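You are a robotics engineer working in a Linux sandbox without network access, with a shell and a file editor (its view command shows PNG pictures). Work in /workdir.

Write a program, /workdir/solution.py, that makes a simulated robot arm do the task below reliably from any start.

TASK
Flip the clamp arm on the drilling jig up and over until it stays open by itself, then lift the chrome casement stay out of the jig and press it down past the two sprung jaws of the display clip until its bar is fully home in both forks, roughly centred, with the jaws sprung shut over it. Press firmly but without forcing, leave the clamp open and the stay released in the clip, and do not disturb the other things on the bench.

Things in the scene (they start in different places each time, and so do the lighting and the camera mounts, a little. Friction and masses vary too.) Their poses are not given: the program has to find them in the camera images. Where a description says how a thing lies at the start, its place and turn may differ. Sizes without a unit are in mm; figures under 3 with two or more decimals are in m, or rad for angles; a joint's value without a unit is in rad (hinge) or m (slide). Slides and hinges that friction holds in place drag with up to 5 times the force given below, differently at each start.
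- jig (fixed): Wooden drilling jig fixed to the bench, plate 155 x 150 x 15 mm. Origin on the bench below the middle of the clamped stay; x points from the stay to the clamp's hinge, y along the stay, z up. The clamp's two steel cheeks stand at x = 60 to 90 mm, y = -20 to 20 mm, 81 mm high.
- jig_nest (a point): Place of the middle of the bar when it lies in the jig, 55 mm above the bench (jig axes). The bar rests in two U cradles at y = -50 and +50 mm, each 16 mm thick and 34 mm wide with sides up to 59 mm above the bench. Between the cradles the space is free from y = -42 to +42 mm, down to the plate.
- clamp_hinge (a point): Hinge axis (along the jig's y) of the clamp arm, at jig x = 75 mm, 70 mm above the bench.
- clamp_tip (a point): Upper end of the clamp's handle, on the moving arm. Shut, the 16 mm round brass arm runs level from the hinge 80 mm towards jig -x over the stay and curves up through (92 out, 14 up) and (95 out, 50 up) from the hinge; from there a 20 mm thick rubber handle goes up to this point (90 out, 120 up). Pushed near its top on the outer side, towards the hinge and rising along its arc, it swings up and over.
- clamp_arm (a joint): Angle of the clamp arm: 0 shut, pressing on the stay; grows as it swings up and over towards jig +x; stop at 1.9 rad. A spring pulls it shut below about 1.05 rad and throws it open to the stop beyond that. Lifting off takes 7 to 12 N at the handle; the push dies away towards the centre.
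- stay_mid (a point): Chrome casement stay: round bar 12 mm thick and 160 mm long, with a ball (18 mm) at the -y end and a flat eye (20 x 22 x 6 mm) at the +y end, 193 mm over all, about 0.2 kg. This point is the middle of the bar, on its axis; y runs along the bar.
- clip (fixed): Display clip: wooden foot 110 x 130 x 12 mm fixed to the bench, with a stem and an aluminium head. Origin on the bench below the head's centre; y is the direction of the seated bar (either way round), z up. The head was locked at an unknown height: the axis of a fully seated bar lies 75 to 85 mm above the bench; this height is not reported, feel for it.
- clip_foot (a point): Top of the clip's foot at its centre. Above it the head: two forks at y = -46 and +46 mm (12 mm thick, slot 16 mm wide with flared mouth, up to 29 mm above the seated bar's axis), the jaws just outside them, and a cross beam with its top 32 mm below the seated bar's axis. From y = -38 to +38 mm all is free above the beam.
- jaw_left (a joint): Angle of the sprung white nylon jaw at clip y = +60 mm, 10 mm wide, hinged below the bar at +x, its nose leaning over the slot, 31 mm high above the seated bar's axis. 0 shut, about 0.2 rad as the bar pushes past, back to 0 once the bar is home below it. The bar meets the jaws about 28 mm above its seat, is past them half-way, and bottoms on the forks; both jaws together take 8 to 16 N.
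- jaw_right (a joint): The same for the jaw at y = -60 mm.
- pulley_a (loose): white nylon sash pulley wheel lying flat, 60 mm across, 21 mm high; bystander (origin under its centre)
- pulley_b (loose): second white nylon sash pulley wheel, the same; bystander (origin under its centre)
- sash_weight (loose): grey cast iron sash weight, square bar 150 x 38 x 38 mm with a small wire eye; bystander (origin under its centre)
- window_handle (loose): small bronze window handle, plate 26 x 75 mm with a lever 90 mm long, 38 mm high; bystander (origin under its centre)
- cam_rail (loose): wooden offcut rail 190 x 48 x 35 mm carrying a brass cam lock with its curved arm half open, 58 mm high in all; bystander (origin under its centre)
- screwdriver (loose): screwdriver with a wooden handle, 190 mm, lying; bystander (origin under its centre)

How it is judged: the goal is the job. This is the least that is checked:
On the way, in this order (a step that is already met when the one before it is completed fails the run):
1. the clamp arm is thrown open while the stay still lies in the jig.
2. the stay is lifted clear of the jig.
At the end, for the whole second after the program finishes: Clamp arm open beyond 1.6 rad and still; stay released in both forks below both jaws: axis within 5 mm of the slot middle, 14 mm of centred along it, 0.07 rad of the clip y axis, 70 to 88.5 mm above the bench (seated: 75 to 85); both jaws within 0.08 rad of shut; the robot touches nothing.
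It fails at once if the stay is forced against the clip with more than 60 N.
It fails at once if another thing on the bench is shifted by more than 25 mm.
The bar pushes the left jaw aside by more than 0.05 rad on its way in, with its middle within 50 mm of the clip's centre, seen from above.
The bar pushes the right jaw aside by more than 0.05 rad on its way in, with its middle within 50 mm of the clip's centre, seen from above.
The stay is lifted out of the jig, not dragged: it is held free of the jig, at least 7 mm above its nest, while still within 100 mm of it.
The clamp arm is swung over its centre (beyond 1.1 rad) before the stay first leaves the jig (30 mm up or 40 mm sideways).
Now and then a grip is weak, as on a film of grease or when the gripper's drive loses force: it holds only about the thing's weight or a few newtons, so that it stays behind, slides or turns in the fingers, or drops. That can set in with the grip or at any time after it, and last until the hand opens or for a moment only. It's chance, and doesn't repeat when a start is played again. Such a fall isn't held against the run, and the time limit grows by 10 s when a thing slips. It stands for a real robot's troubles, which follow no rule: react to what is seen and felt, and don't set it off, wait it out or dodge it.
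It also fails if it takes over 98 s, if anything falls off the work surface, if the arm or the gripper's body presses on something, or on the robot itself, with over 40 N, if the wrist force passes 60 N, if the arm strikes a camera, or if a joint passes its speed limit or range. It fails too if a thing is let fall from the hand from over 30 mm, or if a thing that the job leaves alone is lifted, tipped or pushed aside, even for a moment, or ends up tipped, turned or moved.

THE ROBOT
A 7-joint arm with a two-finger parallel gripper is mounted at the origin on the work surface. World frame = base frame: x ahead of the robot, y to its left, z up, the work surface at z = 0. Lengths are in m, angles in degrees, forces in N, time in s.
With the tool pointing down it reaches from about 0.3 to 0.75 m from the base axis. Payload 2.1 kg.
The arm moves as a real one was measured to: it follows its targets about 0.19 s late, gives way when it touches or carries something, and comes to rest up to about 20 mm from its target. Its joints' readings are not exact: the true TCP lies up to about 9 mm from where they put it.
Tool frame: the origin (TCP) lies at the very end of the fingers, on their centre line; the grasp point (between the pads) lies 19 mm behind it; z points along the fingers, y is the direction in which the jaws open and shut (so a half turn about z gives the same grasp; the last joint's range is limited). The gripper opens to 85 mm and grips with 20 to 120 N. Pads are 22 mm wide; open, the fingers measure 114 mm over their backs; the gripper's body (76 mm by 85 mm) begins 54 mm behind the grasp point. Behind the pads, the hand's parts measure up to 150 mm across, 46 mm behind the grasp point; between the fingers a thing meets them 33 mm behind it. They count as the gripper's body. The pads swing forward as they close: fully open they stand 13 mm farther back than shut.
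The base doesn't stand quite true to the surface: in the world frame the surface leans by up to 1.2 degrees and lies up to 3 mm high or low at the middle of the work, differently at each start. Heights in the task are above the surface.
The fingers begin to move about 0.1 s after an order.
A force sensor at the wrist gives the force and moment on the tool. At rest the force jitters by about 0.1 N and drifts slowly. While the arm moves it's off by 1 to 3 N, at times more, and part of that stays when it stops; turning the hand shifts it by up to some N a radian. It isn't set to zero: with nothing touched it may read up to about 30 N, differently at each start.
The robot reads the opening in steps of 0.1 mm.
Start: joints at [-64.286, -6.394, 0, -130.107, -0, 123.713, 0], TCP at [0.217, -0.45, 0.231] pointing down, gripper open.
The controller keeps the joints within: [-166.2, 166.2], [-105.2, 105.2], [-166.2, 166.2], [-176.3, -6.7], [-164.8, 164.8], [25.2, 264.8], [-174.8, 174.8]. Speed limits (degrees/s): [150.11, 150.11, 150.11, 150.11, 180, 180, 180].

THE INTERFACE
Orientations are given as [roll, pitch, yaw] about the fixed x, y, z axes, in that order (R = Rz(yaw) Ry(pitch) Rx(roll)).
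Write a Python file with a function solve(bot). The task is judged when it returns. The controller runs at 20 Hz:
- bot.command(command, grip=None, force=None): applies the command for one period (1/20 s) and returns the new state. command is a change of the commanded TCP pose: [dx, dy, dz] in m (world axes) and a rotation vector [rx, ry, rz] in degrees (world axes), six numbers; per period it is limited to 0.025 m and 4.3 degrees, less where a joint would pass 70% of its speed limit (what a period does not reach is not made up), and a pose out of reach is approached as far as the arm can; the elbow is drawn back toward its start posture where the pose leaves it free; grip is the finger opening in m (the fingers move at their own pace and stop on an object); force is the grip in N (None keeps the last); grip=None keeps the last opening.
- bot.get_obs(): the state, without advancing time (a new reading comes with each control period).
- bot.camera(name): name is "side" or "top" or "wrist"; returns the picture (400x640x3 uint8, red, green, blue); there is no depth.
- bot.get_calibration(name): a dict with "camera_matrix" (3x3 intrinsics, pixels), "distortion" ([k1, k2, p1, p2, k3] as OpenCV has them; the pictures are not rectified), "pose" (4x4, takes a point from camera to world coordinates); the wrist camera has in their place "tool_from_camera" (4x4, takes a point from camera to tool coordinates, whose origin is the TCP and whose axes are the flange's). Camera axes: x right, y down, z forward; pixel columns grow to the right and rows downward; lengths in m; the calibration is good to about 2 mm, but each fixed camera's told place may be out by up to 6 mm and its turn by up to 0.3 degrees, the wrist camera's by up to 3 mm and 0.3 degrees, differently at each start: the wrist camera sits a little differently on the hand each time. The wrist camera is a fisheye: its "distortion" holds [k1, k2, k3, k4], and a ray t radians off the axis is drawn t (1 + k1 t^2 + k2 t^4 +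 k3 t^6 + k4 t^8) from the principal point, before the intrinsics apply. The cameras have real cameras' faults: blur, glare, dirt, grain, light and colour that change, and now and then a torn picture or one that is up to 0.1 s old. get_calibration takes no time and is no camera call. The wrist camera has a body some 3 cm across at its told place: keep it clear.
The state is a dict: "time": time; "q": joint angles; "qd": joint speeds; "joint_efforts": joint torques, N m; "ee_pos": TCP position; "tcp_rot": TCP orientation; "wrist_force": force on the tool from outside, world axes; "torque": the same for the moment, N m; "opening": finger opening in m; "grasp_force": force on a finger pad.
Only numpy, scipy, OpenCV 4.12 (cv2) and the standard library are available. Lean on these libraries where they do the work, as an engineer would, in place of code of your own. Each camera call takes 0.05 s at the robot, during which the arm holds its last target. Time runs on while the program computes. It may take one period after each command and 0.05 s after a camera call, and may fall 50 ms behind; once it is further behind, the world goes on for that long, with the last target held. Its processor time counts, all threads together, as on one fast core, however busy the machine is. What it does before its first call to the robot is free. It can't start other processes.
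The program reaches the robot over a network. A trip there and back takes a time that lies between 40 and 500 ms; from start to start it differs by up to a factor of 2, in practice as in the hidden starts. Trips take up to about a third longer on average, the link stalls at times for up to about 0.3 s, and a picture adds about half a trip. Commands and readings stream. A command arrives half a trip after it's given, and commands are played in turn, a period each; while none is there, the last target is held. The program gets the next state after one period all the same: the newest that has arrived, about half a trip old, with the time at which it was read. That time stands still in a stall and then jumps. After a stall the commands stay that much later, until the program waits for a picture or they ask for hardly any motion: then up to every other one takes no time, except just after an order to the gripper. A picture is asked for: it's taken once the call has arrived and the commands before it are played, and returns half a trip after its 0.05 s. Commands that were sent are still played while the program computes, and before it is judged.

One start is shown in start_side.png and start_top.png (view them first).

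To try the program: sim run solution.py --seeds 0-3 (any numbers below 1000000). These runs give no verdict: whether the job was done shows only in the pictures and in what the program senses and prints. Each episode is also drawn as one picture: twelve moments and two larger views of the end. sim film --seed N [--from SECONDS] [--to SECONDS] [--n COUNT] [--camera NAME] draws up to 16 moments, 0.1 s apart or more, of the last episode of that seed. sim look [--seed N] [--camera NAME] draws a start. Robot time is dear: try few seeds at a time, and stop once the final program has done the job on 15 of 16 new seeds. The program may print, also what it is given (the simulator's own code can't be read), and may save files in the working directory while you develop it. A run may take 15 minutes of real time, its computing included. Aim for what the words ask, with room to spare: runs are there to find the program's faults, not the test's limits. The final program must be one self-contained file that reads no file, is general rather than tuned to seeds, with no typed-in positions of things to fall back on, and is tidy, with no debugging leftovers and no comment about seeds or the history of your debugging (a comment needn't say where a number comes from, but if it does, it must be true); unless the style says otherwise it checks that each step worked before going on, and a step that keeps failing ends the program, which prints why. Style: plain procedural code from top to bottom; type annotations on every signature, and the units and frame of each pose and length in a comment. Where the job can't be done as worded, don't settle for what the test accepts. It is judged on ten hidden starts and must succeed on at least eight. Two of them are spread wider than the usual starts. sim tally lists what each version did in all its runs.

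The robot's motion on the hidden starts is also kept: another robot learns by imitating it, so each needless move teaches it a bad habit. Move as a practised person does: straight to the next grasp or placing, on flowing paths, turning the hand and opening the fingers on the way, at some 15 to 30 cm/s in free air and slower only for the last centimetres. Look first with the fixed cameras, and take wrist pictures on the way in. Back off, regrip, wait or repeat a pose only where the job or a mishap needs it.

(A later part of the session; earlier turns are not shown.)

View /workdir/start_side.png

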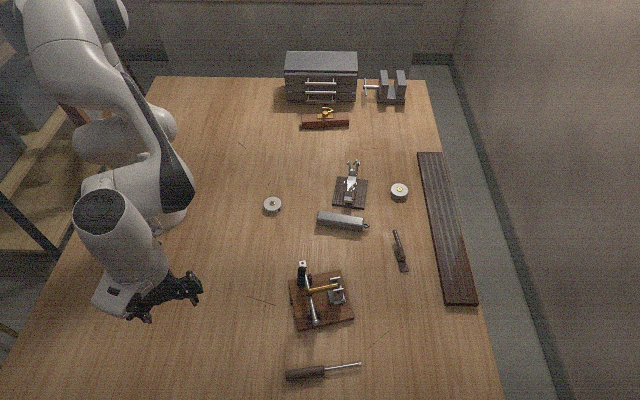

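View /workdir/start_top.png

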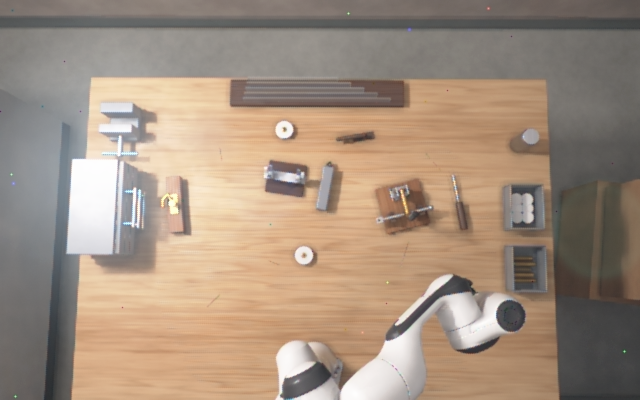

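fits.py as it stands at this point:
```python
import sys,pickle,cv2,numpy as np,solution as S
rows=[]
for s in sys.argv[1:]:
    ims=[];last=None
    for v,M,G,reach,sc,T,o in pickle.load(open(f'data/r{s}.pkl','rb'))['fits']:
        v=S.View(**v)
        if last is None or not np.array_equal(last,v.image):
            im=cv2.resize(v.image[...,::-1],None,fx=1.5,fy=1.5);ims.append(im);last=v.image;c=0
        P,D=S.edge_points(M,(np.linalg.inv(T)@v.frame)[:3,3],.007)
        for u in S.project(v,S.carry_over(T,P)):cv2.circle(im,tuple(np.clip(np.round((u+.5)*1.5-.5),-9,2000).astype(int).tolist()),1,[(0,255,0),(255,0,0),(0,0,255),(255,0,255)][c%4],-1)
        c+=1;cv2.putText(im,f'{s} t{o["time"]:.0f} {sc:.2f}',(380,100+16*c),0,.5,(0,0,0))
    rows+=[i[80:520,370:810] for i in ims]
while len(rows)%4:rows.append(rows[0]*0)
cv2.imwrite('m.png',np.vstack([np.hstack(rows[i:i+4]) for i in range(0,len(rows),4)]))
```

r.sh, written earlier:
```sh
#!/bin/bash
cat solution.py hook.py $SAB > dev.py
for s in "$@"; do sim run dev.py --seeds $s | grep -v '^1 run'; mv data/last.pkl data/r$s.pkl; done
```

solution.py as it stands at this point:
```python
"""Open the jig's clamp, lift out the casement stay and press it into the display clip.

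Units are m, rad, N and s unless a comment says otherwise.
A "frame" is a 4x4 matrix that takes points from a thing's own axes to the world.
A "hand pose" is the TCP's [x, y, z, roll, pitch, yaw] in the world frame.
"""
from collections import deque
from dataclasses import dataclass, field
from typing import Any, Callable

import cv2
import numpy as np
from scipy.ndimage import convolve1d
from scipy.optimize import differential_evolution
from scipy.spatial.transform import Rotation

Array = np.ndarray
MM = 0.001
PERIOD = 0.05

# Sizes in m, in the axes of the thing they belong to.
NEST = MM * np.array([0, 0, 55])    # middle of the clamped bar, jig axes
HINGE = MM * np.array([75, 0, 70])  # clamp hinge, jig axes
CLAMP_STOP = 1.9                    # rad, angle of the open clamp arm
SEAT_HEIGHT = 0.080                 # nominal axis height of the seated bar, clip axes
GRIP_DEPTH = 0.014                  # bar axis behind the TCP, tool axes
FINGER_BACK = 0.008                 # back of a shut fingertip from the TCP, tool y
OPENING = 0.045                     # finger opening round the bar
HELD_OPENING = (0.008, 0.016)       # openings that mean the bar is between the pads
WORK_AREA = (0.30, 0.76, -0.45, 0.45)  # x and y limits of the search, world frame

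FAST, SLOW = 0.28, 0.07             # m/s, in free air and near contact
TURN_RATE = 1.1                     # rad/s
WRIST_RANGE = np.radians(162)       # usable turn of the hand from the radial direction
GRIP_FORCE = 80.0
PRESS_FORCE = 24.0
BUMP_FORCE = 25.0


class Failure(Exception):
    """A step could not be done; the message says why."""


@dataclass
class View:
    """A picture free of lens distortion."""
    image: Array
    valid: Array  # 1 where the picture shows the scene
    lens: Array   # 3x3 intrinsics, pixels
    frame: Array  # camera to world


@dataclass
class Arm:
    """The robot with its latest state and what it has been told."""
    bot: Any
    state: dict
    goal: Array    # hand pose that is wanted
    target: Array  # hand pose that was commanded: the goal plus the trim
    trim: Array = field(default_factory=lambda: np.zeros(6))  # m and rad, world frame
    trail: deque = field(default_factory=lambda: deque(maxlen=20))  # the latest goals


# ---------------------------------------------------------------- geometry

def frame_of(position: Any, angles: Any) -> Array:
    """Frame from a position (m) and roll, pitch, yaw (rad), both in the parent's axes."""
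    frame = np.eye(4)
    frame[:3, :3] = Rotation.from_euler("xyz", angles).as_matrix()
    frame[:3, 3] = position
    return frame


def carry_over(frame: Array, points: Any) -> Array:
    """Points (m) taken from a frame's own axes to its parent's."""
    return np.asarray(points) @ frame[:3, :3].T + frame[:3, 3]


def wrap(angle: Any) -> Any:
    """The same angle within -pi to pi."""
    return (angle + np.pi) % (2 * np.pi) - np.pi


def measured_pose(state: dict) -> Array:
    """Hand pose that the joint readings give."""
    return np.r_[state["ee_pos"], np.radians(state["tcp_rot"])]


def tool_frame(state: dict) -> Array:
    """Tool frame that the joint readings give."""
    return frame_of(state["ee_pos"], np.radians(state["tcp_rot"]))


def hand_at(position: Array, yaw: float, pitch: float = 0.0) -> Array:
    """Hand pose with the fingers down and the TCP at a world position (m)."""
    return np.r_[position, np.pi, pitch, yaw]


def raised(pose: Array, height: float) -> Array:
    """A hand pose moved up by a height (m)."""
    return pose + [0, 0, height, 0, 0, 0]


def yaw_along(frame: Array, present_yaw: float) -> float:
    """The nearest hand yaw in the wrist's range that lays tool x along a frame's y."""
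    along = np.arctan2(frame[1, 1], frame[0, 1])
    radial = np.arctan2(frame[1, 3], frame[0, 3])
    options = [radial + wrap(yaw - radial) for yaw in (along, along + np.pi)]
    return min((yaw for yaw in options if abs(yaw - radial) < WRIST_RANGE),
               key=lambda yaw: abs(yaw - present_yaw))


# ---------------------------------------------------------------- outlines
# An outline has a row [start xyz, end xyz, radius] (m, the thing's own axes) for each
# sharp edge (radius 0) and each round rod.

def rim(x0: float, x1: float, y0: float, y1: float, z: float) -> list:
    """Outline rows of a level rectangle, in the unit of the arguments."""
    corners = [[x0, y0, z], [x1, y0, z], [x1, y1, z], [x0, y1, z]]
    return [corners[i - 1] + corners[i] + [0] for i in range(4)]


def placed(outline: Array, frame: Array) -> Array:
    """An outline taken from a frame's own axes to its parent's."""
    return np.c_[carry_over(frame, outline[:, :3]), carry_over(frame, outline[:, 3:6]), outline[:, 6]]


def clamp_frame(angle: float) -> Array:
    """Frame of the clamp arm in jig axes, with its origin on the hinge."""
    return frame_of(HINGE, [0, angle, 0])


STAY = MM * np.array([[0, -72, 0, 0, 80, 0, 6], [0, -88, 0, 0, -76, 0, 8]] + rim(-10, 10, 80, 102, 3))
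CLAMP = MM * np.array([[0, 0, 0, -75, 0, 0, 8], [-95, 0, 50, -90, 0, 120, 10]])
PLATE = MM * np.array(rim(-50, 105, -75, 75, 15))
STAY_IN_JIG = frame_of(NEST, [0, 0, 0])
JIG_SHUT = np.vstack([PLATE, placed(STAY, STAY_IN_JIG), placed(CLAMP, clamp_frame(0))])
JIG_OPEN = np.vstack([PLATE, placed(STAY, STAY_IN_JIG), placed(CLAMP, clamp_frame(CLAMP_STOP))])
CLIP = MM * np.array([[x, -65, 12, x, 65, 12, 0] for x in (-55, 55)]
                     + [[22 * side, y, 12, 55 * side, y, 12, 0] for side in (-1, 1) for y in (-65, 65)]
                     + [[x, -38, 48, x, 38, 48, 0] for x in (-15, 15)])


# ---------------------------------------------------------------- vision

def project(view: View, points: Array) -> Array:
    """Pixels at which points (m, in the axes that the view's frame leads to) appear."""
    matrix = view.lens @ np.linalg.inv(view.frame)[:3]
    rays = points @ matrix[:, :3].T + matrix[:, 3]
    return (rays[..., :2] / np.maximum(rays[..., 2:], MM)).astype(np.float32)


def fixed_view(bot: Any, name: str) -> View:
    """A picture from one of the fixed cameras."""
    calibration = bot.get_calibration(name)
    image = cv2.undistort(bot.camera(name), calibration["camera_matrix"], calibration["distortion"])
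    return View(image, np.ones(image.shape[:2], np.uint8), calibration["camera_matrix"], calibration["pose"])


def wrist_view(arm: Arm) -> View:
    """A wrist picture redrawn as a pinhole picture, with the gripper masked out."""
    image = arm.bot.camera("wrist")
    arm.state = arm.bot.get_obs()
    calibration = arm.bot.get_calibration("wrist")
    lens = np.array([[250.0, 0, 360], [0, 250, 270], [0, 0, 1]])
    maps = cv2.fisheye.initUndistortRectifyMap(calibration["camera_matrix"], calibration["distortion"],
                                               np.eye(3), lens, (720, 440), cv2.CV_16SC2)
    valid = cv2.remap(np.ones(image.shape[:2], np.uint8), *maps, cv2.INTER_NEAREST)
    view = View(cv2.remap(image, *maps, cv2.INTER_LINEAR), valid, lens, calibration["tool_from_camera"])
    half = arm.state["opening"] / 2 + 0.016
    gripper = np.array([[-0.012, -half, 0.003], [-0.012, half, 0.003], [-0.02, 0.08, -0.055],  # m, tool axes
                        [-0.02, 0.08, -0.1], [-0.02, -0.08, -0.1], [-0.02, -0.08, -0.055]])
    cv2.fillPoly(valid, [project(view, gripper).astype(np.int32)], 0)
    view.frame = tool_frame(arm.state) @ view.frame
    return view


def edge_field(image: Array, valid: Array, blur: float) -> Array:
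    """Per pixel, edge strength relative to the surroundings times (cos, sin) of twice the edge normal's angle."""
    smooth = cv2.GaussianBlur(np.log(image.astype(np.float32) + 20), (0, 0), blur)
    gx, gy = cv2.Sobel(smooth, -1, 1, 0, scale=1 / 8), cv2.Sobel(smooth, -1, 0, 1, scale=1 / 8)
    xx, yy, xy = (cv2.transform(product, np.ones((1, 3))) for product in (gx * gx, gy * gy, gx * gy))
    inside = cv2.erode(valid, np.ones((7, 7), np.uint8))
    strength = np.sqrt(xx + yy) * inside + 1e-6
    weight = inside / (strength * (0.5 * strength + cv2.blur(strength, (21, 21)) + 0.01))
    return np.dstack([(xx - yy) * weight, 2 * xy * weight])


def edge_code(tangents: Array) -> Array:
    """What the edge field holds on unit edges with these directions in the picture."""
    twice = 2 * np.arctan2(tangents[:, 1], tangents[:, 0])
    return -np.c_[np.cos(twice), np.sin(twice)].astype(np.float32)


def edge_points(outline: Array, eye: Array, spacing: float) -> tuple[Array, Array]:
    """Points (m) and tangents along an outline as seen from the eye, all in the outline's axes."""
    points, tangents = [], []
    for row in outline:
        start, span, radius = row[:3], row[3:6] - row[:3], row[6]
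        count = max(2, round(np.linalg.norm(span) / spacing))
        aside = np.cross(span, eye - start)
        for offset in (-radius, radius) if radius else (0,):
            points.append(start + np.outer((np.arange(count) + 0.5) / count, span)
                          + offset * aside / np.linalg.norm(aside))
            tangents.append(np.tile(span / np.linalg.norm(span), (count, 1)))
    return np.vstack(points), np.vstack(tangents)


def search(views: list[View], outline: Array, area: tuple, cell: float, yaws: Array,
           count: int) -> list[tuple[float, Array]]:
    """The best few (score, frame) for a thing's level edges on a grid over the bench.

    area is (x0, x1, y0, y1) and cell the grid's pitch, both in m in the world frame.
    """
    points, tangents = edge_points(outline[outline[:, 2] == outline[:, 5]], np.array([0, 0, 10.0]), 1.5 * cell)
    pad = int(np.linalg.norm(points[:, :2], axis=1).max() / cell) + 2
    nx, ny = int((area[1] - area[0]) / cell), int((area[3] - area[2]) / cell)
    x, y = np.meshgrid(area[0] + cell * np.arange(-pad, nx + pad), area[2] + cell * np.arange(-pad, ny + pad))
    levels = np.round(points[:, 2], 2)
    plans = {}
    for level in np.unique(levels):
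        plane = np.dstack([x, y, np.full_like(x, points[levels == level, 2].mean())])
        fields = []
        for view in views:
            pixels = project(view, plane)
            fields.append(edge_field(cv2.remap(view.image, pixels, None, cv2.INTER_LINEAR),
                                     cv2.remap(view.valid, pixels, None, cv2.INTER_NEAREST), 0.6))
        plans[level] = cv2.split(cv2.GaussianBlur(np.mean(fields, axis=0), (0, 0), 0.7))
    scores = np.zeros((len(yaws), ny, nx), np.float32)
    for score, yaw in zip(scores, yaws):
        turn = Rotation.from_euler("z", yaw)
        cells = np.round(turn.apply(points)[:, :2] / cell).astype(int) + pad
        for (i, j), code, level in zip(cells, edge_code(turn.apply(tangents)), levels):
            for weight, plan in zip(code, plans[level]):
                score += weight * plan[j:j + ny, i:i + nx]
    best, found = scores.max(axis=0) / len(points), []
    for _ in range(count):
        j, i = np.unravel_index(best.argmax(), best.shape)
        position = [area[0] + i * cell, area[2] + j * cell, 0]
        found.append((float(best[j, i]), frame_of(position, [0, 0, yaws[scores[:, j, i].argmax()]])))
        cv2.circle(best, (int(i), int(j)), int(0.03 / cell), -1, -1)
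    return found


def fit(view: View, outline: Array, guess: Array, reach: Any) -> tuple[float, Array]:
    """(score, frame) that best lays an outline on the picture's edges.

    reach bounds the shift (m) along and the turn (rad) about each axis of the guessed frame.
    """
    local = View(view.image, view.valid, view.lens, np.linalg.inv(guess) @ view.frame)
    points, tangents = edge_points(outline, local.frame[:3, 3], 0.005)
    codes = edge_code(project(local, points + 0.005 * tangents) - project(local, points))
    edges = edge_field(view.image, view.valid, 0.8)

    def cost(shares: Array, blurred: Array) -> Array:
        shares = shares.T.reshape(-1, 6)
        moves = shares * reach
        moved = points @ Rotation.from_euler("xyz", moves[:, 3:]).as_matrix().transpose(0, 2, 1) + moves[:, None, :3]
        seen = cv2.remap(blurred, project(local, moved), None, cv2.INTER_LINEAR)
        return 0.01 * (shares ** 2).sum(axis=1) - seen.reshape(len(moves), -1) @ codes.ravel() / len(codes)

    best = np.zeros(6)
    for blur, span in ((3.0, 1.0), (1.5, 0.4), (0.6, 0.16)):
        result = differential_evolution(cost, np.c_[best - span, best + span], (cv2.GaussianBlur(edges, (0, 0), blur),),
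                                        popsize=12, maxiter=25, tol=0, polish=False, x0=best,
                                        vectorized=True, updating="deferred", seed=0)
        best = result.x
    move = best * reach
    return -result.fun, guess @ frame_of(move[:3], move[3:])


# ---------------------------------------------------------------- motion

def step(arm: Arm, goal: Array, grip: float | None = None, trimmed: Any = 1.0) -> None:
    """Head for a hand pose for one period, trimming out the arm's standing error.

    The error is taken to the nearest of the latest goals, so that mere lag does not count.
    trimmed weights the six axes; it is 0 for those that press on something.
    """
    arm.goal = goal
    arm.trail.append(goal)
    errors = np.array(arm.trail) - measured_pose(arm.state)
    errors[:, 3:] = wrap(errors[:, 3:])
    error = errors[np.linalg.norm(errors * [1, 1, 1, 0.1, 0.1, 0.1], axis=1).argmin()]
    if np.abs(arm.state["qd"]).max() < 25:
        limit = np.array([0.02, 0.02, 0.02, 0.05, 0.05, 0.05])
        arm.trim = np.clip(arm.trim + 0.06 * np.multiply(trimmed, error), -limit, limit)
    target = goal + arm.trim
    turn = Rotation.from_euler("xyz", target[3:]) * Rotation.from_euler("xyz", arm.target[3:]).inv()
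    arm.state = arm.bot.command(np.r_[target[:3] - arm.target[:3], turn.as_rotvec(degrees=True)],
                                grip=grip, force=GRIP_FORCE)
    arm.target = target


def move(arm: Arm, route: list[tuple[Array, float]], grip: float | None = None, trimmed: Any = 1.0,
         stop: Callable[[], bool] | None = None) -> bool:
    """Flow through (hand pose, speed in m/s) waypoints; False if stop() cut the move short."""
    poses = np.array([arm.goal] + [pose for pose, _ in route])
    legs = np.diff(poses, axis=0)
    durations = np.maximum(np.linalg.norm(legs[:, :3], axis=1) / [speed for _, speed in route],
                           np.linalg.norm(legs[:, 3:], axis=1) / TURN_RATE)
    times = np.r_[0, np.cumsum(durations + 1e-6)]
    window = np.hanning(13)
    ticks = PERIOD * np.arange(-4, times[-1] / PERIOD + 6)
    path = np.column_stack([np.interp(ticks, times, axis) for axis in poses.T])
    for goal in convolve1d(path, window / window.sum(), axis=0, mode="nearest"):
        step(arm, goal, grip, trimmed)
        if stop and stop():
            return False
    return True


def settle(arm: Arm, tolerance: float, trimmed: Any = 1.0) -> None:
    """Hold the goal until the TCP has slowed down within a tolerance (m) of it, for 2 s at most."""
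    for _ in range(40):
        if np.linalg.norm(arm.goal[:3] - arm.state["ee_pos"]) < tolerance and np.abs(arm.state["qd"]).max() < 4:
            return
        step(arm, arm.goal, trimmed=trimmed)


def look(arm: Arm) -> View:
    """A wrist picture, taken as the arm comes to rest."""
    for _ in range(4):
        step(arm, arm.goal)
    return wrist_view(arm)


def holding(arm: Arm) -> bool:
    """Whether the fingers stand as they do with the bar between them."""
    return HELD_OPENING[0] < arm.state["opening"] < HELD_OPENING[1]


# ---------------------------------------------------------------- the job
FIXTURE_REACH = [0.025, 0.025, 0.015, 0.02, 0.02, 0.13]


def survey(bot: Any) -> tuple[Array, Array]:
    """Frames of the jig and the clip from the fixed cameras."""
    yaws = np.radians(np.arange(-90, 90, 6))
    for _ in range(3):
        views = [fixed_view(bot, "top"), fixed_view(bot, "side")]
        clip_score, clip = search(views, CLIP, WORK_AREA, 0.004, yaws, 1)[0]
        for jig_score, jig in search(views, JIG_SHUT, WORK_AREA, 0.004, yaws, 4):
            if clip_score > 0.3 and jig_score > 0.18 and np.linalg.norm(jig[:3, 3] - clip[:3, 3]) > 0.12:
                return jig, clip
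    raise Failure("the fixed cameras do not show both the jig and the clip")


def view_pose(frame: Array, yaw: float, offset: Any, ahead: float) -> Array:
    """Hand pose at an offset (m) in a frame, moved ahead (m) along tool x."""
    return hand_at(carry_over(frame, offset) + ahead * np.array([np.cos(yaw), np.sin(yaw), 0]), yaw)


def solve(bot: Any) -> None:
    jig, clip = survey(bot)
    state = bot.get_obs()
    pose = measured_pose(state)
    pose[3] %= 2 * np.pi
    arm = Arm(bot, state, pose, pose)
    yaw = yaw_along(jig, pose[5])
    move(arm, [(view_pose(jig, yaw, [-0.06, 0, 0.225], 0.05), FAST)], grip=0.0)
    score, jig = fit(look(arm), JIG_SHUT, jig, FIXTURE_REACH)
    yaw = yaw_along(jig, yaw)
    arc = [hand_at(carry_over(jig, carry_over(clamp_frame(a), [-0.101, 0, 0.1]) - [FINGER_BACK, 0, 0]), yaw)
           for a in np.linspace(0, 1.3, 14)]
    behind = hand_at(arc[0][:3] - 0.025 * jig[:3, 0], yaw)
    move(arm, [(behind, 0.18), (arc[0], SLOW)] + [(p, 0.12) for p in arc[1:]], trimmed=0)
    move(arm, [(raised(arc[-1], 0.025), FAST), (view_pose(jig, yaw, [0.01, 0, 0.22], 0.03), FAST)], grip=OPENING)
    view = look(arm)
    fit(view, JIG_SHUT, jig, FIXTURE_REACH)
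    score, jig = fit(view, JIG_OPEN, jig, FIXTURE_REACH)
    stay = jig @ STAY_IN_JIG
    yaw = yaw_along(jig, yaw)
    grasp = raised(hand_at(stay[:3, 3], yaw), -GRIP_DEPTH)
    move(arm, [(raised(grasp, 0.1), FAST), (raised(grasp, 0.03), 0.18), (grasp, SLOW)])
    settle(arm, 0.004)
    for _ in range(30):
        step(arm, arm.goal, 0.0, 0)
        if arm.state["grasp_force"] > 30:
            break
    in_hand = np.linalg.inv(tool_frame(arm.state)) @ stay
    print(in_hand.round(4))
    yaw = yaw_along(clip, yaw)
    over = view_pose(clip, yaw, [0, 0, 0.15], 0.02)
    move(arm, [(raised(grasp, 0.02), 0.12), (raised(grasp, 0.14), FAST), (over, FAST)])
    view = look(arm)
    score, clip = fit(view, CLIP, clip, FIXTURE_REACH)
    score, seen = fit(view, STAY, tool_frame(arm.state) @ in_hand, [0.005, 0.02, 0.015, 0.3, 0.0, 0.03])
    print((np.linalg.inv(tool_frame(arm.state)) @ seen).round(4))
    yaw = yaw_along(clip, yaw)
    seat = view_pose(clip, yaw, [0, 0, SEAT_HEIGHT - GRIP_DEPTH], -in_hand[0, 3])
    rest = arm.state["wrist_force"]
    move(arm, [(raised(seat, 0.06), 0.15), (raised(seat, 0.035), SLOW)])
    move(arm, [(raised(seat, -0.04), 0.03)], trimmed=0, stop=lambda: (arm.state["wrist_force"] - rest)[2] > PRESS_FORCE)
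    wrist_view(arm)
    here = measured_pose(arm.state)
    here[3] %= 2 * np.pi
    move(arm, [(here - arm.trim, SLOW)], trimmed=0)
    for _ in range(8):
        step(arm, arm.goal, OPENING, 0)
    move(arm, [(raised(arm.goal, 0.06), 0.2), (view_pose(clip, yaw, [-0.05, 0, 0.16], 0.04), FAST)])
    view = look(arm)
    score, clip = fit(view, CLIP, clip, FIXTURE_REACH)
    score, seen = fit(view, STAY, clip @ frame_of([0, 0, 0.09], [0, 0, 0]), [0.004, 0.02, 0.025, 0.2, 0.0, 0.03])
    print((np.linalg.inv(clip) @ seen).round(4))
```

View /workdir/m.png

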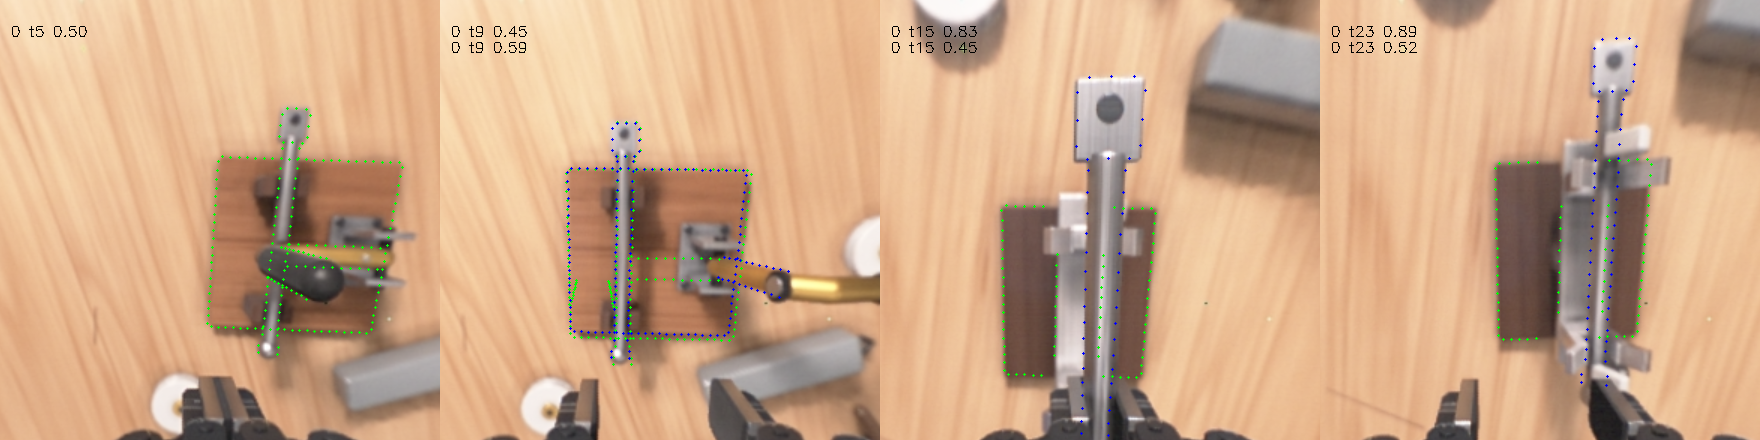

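```bash
cd /workdir; python3 - <<'E'
s=open('solution.py').read()
s=s[:s.index('# ---------------------------------------------------------------- the job')]
s=s.replace('''STAY = MM * np.array([[0, -72, 0, 0, 80, 0, 6], [0, -88, 0, 0, -76, 0, 8]] + rim(-10, 10, 80, 102, 3))
CLAMP = MM * np.array([[0, 0, 0, -75, 0, 0, 8], [-95, 0, 50, -90, 0, 120, 10]])''','''BALL = [[9 * np.cos(a), 9 * np.sin(a) - 80, 0] for a in np.radians(np.arange(150, 391, 60))]
STAY = MM * np.array([[0, -72, 0, 0, 80, 0, 6]] + rim(-10, 10, 82, 104, 3)
                     + [start + end + [0] for start, end in zip(BALL, BALL[1:])])
CLAMP = MM * np.array([[-10, 0, 0, -75, 0, 0, 8], [-92, 0, 14, -95, 0, 50, 8], [-95, 0, 50, -90, 0, 120, 10]])''')
s=s.replace("HELD_OPENING = (0.008, 0.016)","HELD_OPENING = (0.005, 0.016)")
s=s.replace("PRESS_FORCE = 24.0","PRESS_FORCE = 21.0")
s=s.replace('''    return np.r_[state["ee_pos"], np.radians(state["tcp_rot"])]''','''    roll, pitch, yaw = np.radians(state["tcp_rot"])
    return np.r_[state["ee_pos"], roll % (2 * np.pi), pitch, yaw]''')
s+='''# ---------------------------------------------------------------- the job
FIXTURE_REACH = [0.025, 0.025, 0.015, 0.02, 0.02, 0.13]


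def survey(bot: Any) -> tuple[Array, Array]:
    """Frames of the jig and the clip from the fixed cameras."""
    yaws = np.radians(np.arange(-90, 90, 6))
    for _ in range(3):
        views = [fixed_view(bot, "top"), fixed_view(bot, "side")]
        clip_score, clip = search(views, CLIP, WORK_AREA, 0.004, yaws, 1)[0]
        for jig_score, jig in search(views, JIG_SHUT, WORK_AREA, 0.004, yaws, 4):
            if clip_score > 0.3 and jig_score > 0.18 and np.linalg.norm(jig[:3, 3] - clip[:3, 3]) > 0.12:
                return jig, clip
    raise Failure("the fixed cameras do not show both the jig and the clip")


def hand_over(arm: Arm, frame: Array, offset: Any, ahead: float = 0.0) -> Array:
    """Hand pose with tool x along a frame's y, at an offset (m) in that frame plus ahead (m) along tool x."""
    yaw = yaw_along(frame, arm.goal[5])
    return hand_at(carry_over(frame, offset) + ahead * np.array([np.cos(yaw), np.sin(yaw), 0]), yaw)


def refine(arm: Arm, outline: Array, guess: Array, name: str) -> tuple[View, Array]:
    """A wrist picture and the frame of the jig or the clip in it."""
    for _ in range(3):
        view = look(arm)
        score, frame = fit(view, outline, guess, FIXTURE_REACH)
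        if score > 0.25:
            return view, frame
    raise Failure(f"the wrist camera does not show the {name}")


def open_clamp(arm: Arm, jig: Array) -> Array:
    """Push the handle over with the shut fingers; returns the jig's frame, with the hand above the stay."""
    for _ in range(3):
        move(arm, [(hand_over(arm, jig, [-0.06, 0, 0.225], 0.04), FAST)], grip=0.0)
        _, jig = refine(arm, JIG_SHUT, jig, "jig")
        arc = [hand_over(arm, jig, carry_over(clamp_frame(angle), [-0.101, 0, 0.098]) - [FINGER_BACK, 0, 0])
               for angle in np.linspace(0, 1.3, 14)]
        behind = hand_at(arc[0][:3] - 0.025 * jig[:3, 0], arc[0][5])
        move(arm, [(behind, 0.18), (arc[0], SLOW)] + [(pose, 0.14) for pose in arc[1:]], trimmed=0)
        move(arm, [(hand_over(arm, jig, [0.005, 0, 0.215], 0.02), FAST)], grip=OPENING)
        view, jig = refine(arm, JIG_OPEN, jig, "jig")
        shut, thrown = (fit(view, CLAMP, jig @ clamp_frame(angle), [0.004, 0.004, 0.004, 0.02, 0.05, 0.02])[0]
                        for angle in (0, CLAMP_STOP))
        if thrown > shut:
            return jig
    raise Failure("the clamp does not stay open")


def grasp(arm: Arm, stay: Array) -> Array:
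    """Close the fingers on the middle of the bar; returns the stay's frame in tool axes."""
    pose = raised(hand_over(arm, stay, [0, 0, 0]), -GRIP_DEPTH)
    pose[2] = max(pose[2], -0.004)
    rest = arm.state["wrist_force"]
    above = raised(pose, np.clip(arm.goal[2] - pose[2], 0.03, 0.1))
    move(arm, [(above, FAST), (raised(pose, 0.025), 0.2), (pose, SLOW)], grip=OPENING,
         stop=lambda: np.linalg.norm(arm.state["wrist_force"] - rest) > 10)
    settle(arm, 0.006)
    for _ in range(30):
        step(arm, arm.goal, 0.0, 0)
        if arm.state["opening"] < HELD_OPENING[1]:
            break
    return np.linalg.inv(tool_frame(arm.state)) @ stay


def carry(arm: Arm, clip: Array) -> bool:
    """Lift the stay straight up and bring it over the clip; False if it leaves the fingers."""
    top = arm.goal.copy()
    top[2] = 0.18
    return move(arm, [(raised(arm.goal, 0.02), 0.12), (top, FAST), (hand_over(arm, clip, [0, 0, 0.15]), FAST)],
                stop=lambda: not holding(arm))


def press(arm: Arm, clip: Array, in_hand: Array) -> None:
    """Lower the bar into the forks and press until it bottoms, then take the load off."""
    rest = arm.state["wrist_force"]
    mouth = hand_over(arm, clip, [0, 0, SEAT_HEIGHT + 0.04 - GRIP_DEPTH], -in_hand[0, 3])
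    if arm.goal[2] > mouth[2] + 0.02:
        move(arm, [(raised(mouth, 0.02), 0.15), (mouth, SLOW)])
    goal, lead, heights = np.r_[mouth[:2], arm.goal[2], mouth[3:]], 0.028, deque(maxlen=7)
    for _ in range(160):
        heights.append(arm.state["ee_pos"][2])
        goal = np.r_[goal[:2], max(goal[2] - SLOW * PERIOD, heights[-1] - lead), goal[3:]]
        step(arm, goal, trimmed=0)
        if not holding(arm):
            break
        if np.ptp(heights) < 0.0006 and heights[-1] - goal[2] > lead - MM:
            if (arm.state["wrist_force"] - rest)[2] > PRESS_FORCE:
                break
            lead = min(lead + 0.0005, 0.05)
    move(arm, [(np.r_[goal[:2], heights[-1] + 0.002, goal[3:]], 0.15)], trimmed=0)


def solve(bot: Any) -> None:
    jig, clip = survey(bot)
    state = bot.get_obs()
    arm = Arm(bot, state, measured_pose(state), measured_pose(state))
    jig = open_clamp(arm, jig)
    in_hand = grasp(arm, jig @ STAY_IN_JIG)
    print(in_hand[:3, 3].round(4))
    if not carry(arm, clip):
        print("LOST", arm.state["time"], arm.state["ee_pos"])
        move(arm, [(hand_over(arm, frame_of(np.r_[arm.state["ee_pos"][:2], 0], [0, 0, arm.goal[5] + np.pi / 2]), [0, 0, 0.23], 0.07), FAST)], grip=OPENING)
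        look(arm)
        fixed_view(bot, "top"), fixed_view(bot, "side")
        return
    view, clip = refine(arm, CLIP, clip, "clip")
    score, seen = fit(view, STAY, tool_frame(arm.state) @ in_hand, [0.005, 0.02, 0.015, 0.3, 0.0, 0.03])
    press(arm, clip, in_hand)
    for _ in range(3):
        step(arm, arm.goal, OPENING, 0)
    move(arm, [(raised(arm.goal, 0.06), 0.2), (hand_over(arm, clip, [-0.05, 0, 0.16], 0.04), FAST)])
    view, clip = refine(arm, CLIP, clip, "clip")
    score, seen = fit(view, STAY, clip @ frame_of([0, 0, 0.09], [0, 0, 0]), [0.004, 0.02, 0.025, 0.2, 0.0, 0.03])
    print((np.linalg.inv(clip) @ seen)[:3, 3].round(4))
'''
open('solution.py','w').write(s)
E
./r.sh 1 2 3 4 5; python3 fits.py 1 2 3 4 5
```

View /workdir/m.png

```text
seed 1: ran (23.69 s, 1.1 s of it while the program computed)
  peaks (forces smoothed over 0.04 s; joint_speed as a share of its limit): {'wrist_N': 23.46, 'joint_speed': 0.28}
  printed:
    t=3.7 fit ['JIG_SHUT'] 0.54 [ 459.8 -145.8   -4.6   -0.3    0.    18.3] moved [-6.4 -6.1 -4.6 -0.3  0.   0.3]
    t=8.2 fit ['JIG_OPEN'] 0.68 [ 457.6 -144.8   -5.8   -0.5   -0.1   18.4] moved [-1.9  1.6 -1.2 -0.1 -0.1  0.1]
    t=8.3 fit ['CLAMP'] 0.19 [ 532.6 -119.2   63.8   -1.1    0.    18.9] moved [ 4.3  0.1 -0.4 -0.6  0.1  0.5]
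    t=8.4 fit ['CLAMP'] 0.99 [ 530.3 -120.2   61.8 -179.3   70.6 -161.2] moved [ 1.7 -0.2  2.6  0.1  0.6  0.3]
    [ 0.0005  0.0035 -0.0092]
    t=15.2 fit ['CLIP'] 0.52 [545.5 295.5  -1.    0.1   0.   -3.4] moved [ 11.4 -17.4  -1.    0.1   0.    2.6]
    t=15.4 fit ['STAY'] 0.43 [533.4 312.8 140.8   2.2   0.8  -5. ] moved [  2.5   4.3 -12.    1.9   0.   -0.1]
    t=22.2 fit ['CLIP'] 0.75 [539.8 299.2  -2.5   0.5   0.7  -3. ] moved [-5.9  3.3 -1.5  0.3  0.7  0.5]
    t=22.2 fit ['STAY'] 0.59 [544.5 295.6  68.5  -5.    0.7  -3.6] moved [  4.   -2.8 -18.9  -5.4   0.   -0.6]
    [ 0.004  -0.0028  0.0711]
seed 1 drawn, picture: /workdir/pics/film_19_1.png
seed 2: ran (22.45 s, 0.97 s of it while the program computed)
  peaks (forces smoothed over 0.04 s; joint_speed as a share of its limit): {'wrist_N': 23.96, 'joint_speed': 0.36}
  printed:
    t=4.3 fit ['JIG_SHUT'] 0.49 [564.3 139.5   8.2  -0.5  -0.1 -15.5] moved [  2.2 -18.7   8.2  -0.5  -0.1   2.5]
    t=8.7 fit ['JIG_OPEN'] 0.59 [564.6 136.8   1.5  -0.8  -0.1 -15.9] moved [ 1.  -2.5 -6.7 -0.3  0.  -0.4]
    t=8.7 fit ['CLAMP'] 0.17 [641.2 114.   73.   -0.6   2.9 -15.5] moved [ 5.  -1.9  1.4  0.2  3.   0.4]
    t=8.8 fit ['CLAMP'] 0.9 [ 638.   116.5   68.7 -178.    70.2  165.7] moved [ 2.4 -0.4  2.1  0.3  1.   0.2]
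    [-0.0001 -0.002  -0.013 ]
    t=14.5 fit ['CLIP'] 0.62 [ 475.2 -297.1   -8.5   -0.1   -0.3  -17.7] moved [ -4.9 -13.3  -8.5  -0.1  -0.3   0.3]
    t=14.7 fit ['STAY'] 0.42 [ 482.  -275.5  139.     8.9    0.2  -18.8] moved [ -0.5   8.  -20.3  10.2   0.    0.3]
    t=21.0 fit ['CLIP'] 0.9 [ 470.5 -296.6  -10.3    0.     0.1  -17.5] moved [-4.7 -1.  -1.7  0.1  0.5  0.1]
    t=21.0 fit ['STAY'] 0.49 [ 477.5 -288.5   60.2    0.9    0.1  -17.6] moved [  4.1   9.9 -19.5   0.9   0.   -0.1]
    [0.0041 0.0099 0.0705]
seed 2 drawn, picture: /workdir/pics/film_20_2.png
seed 3: ran (21.86 s, 1.01 s of it while the program computed)
  peaks (forces smoothed over 0.04 s; joint_speed as a share of its limit): {'wrist_N': 22.47, 'joint_speed': 0.36}
  printed:
    t=3.7 fit ['JIG_SHUT'] 0.54 [ 571.6 -247.8   -0.4   -0.9   -0.4    4. ] moved [-5.  -5.4 -0.4 -0.9 -0.4 -2. ]
    t=8.1 fit ['JIG_OPEN'] 0.63 [ 572.8 -245.1   -5.9   -1.1   -0.6    3.9] moved [ 1.3  2.8 -5.5 -0.2 -0.2 -0.2]
    t=8.2 fit ['CLAMP'] 0.18 [ 641.8 -233.9   63.6   -1.6   -2.9    3.1] moved [-4.6  5.2 -1.2 -0.5 -2.3 -0.8]
    t=8.3 fit ['CLAMP'] 0.85 [ 647.1 -239.2   60.6 -176.9   71.3 -173.6] moved [ 3.9 -0.4  1.7  0.3  0.4  0.2]
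    [ 0.0023  0.0001 -0.0107]
    t=14.1 fit ['CLIP'] 0.75 [592.8  80.2  -3.9  -0.   -0.8 -13.5] moved [ 5.9 -4.7 -3.9 -0.  -0.8 -1.5]
    t=14.2 fit ['STAY'] 0.36 [584.6  85.3 152.9  -2.    1.5 -10.9] moved [ 2.   4.3 -4.9 -1.2  0.   0.4]
    t=20.3 fit ['CLIP'] 0.84 [589.6  85.   -0.3  -0.1  -1.6 -12.8] moved [-4.2  3.9  3.6 -0.1 -0.8  0.7]
    t=20.4 fit ['STAY'] 0.37 [591.3  99.5 121.5   3.1  -1.6 -12.1] moved [ 1.7 14.2 31.8  3.3  0.   0.8]
    [0.0017 0.0142 0.1218]
seed 3 drawn, picture: /workdir/pics/film_21_3.png
seed 4: ran (22.47 s, 1.24 s of it while the program computed)
  peaks (forces smoothed over 0.04 s; joint_speed as a share of its limit): {'wrist_N': 21.27, 'joint_speed': 0.33}
  printed:
    t=4.4 fit ['JIG_SHUT'] 0.45 [545.4 121.5  -0.1  -1.2   0.1 -16.9] moved [  9.  -10.2  -0.1  -1.2   0.1   1.1]
    t=8.7 fit ['JIG_OPEN'] 0.58 [546.7 119.4  -6.1  -1.3  -0.1 -16.8] moved [ 1.8 -1.5 -6.  -0.  -0.1  0.2]
    t=8.8 fit ['CLAMP'] 0.14 [623.2  99.5  62.9  -1.1   3.6 -16.7] moved [ 4.1  1.5 -1.   0.2  3.7  0.1]
    t=9.0 fit ['CLAMP'] 1.01 [ 619.8   98.3   61.1 -176.3   70.2  166.4] moved [ 2.3 -0.7  2.   0.3  1.   0.1]
    [-0.0001 -0.0028 -0.0126]
    t=14.0 fit ['CLIP'] 0.68 [ 657.4 -135.3   -2.9    0.     0.2  -11.9] moved [ 6.4 -4.1 -2.9  0.   0.2  0.1]
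    t=14.1 fit ['STAY'] 0.4 [ 655.4 -123.8  141.9    5.8   -1.6  -12.5] moved [ -1.3   9.9 -14.2   8.4   0.    1. ]
    t=21.0 fit ['CLIP'] 0.83 [ 652.1 -137.2   -5.9    0.2    0.3  -12.3] moved [-4.8 -2.9 -3.   0.2  0.1 -0.4]
    t=21.1 fit ['STAY'] 0.54 [ 659.4 -127.1   66.5   -0.9    0.3  -12.3] moved [  4.6  11.7 -17.7  -1.1   0.   -0. ]
    [0.0046 0.0117 0.0723]
seed 4 drawn, picture: /workdir/pics/film_22_4.png
seed 5: ran (23.2 s, 1.07 s of it while the program computed)
  peaks (forces smoothed over 0.04 s; joint_speed as a share of its limit): {'wrist_N': 25.6, 'joint_speed': 0.32}
  printed:
    t=4.0 fit ['JIG_SHUT'] 0.49 [ 453.2 -158.1   -3.4   -0.    -0.3   -8.5] moved [ 2.  -7.9 -3.4 -0.  -0.3 -2.5]
    t=8.7 fit ['JIG_OPEN'] 0.58 [ 448.2 -156.8    0.    -0.9    0.3   -7.9] moved [-5.1  0.6  3.5 -0.8  0.6  0.6]
    t=8.8 fit ['CLAMP'] 0.21 [ 528.6 -166.6   67.3   -1.3    2.2   -7.7] moved [ 5.6  0.3 -2.2 -0.4  1.9  0.3]
    t=8.8 fit ['CLAMP'] 0.88 [ 525.  -167.3   66.4 -178.1   68.5  173.6] moved [ 2.3 -0.8  3.1  0.3  2.4  0.3]
    [ 0.0017 -0.0013 -0.0118]
    t=14.9 fit ['CLIP'] 0.65 [571.3 161.6   1.6  -0.1   0.1 -18.5] moved [10.8 -9.6  1.6 -0.1  0.1 -0.5]
    t=15.0 fit ['STAY'] 0.38 [567.2 178.8 151.6 -10.2  -0.1 -16.3] moved [ 1.9  9.3 -3.6 -9.5  0.   1.1]
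    t=21.6 fit ['CLIP'] 0.92 [562.9 165.    2.    0.1   0.3 -17.6] moved [-9.1  0.6  0.4  0.2  0.1  0.9]
    t=21.6 fit ['STAY'] 0.46 [570.1 167.6  73.9  -6.2   0.3 -17.4] moved [  5.8   4.8 -18.1  -6.3   0.    0.2]
    [0.0058 0.0048 0.0719]
seed 5 drawn, picture: /workdir/pics/film_23_5.png
```

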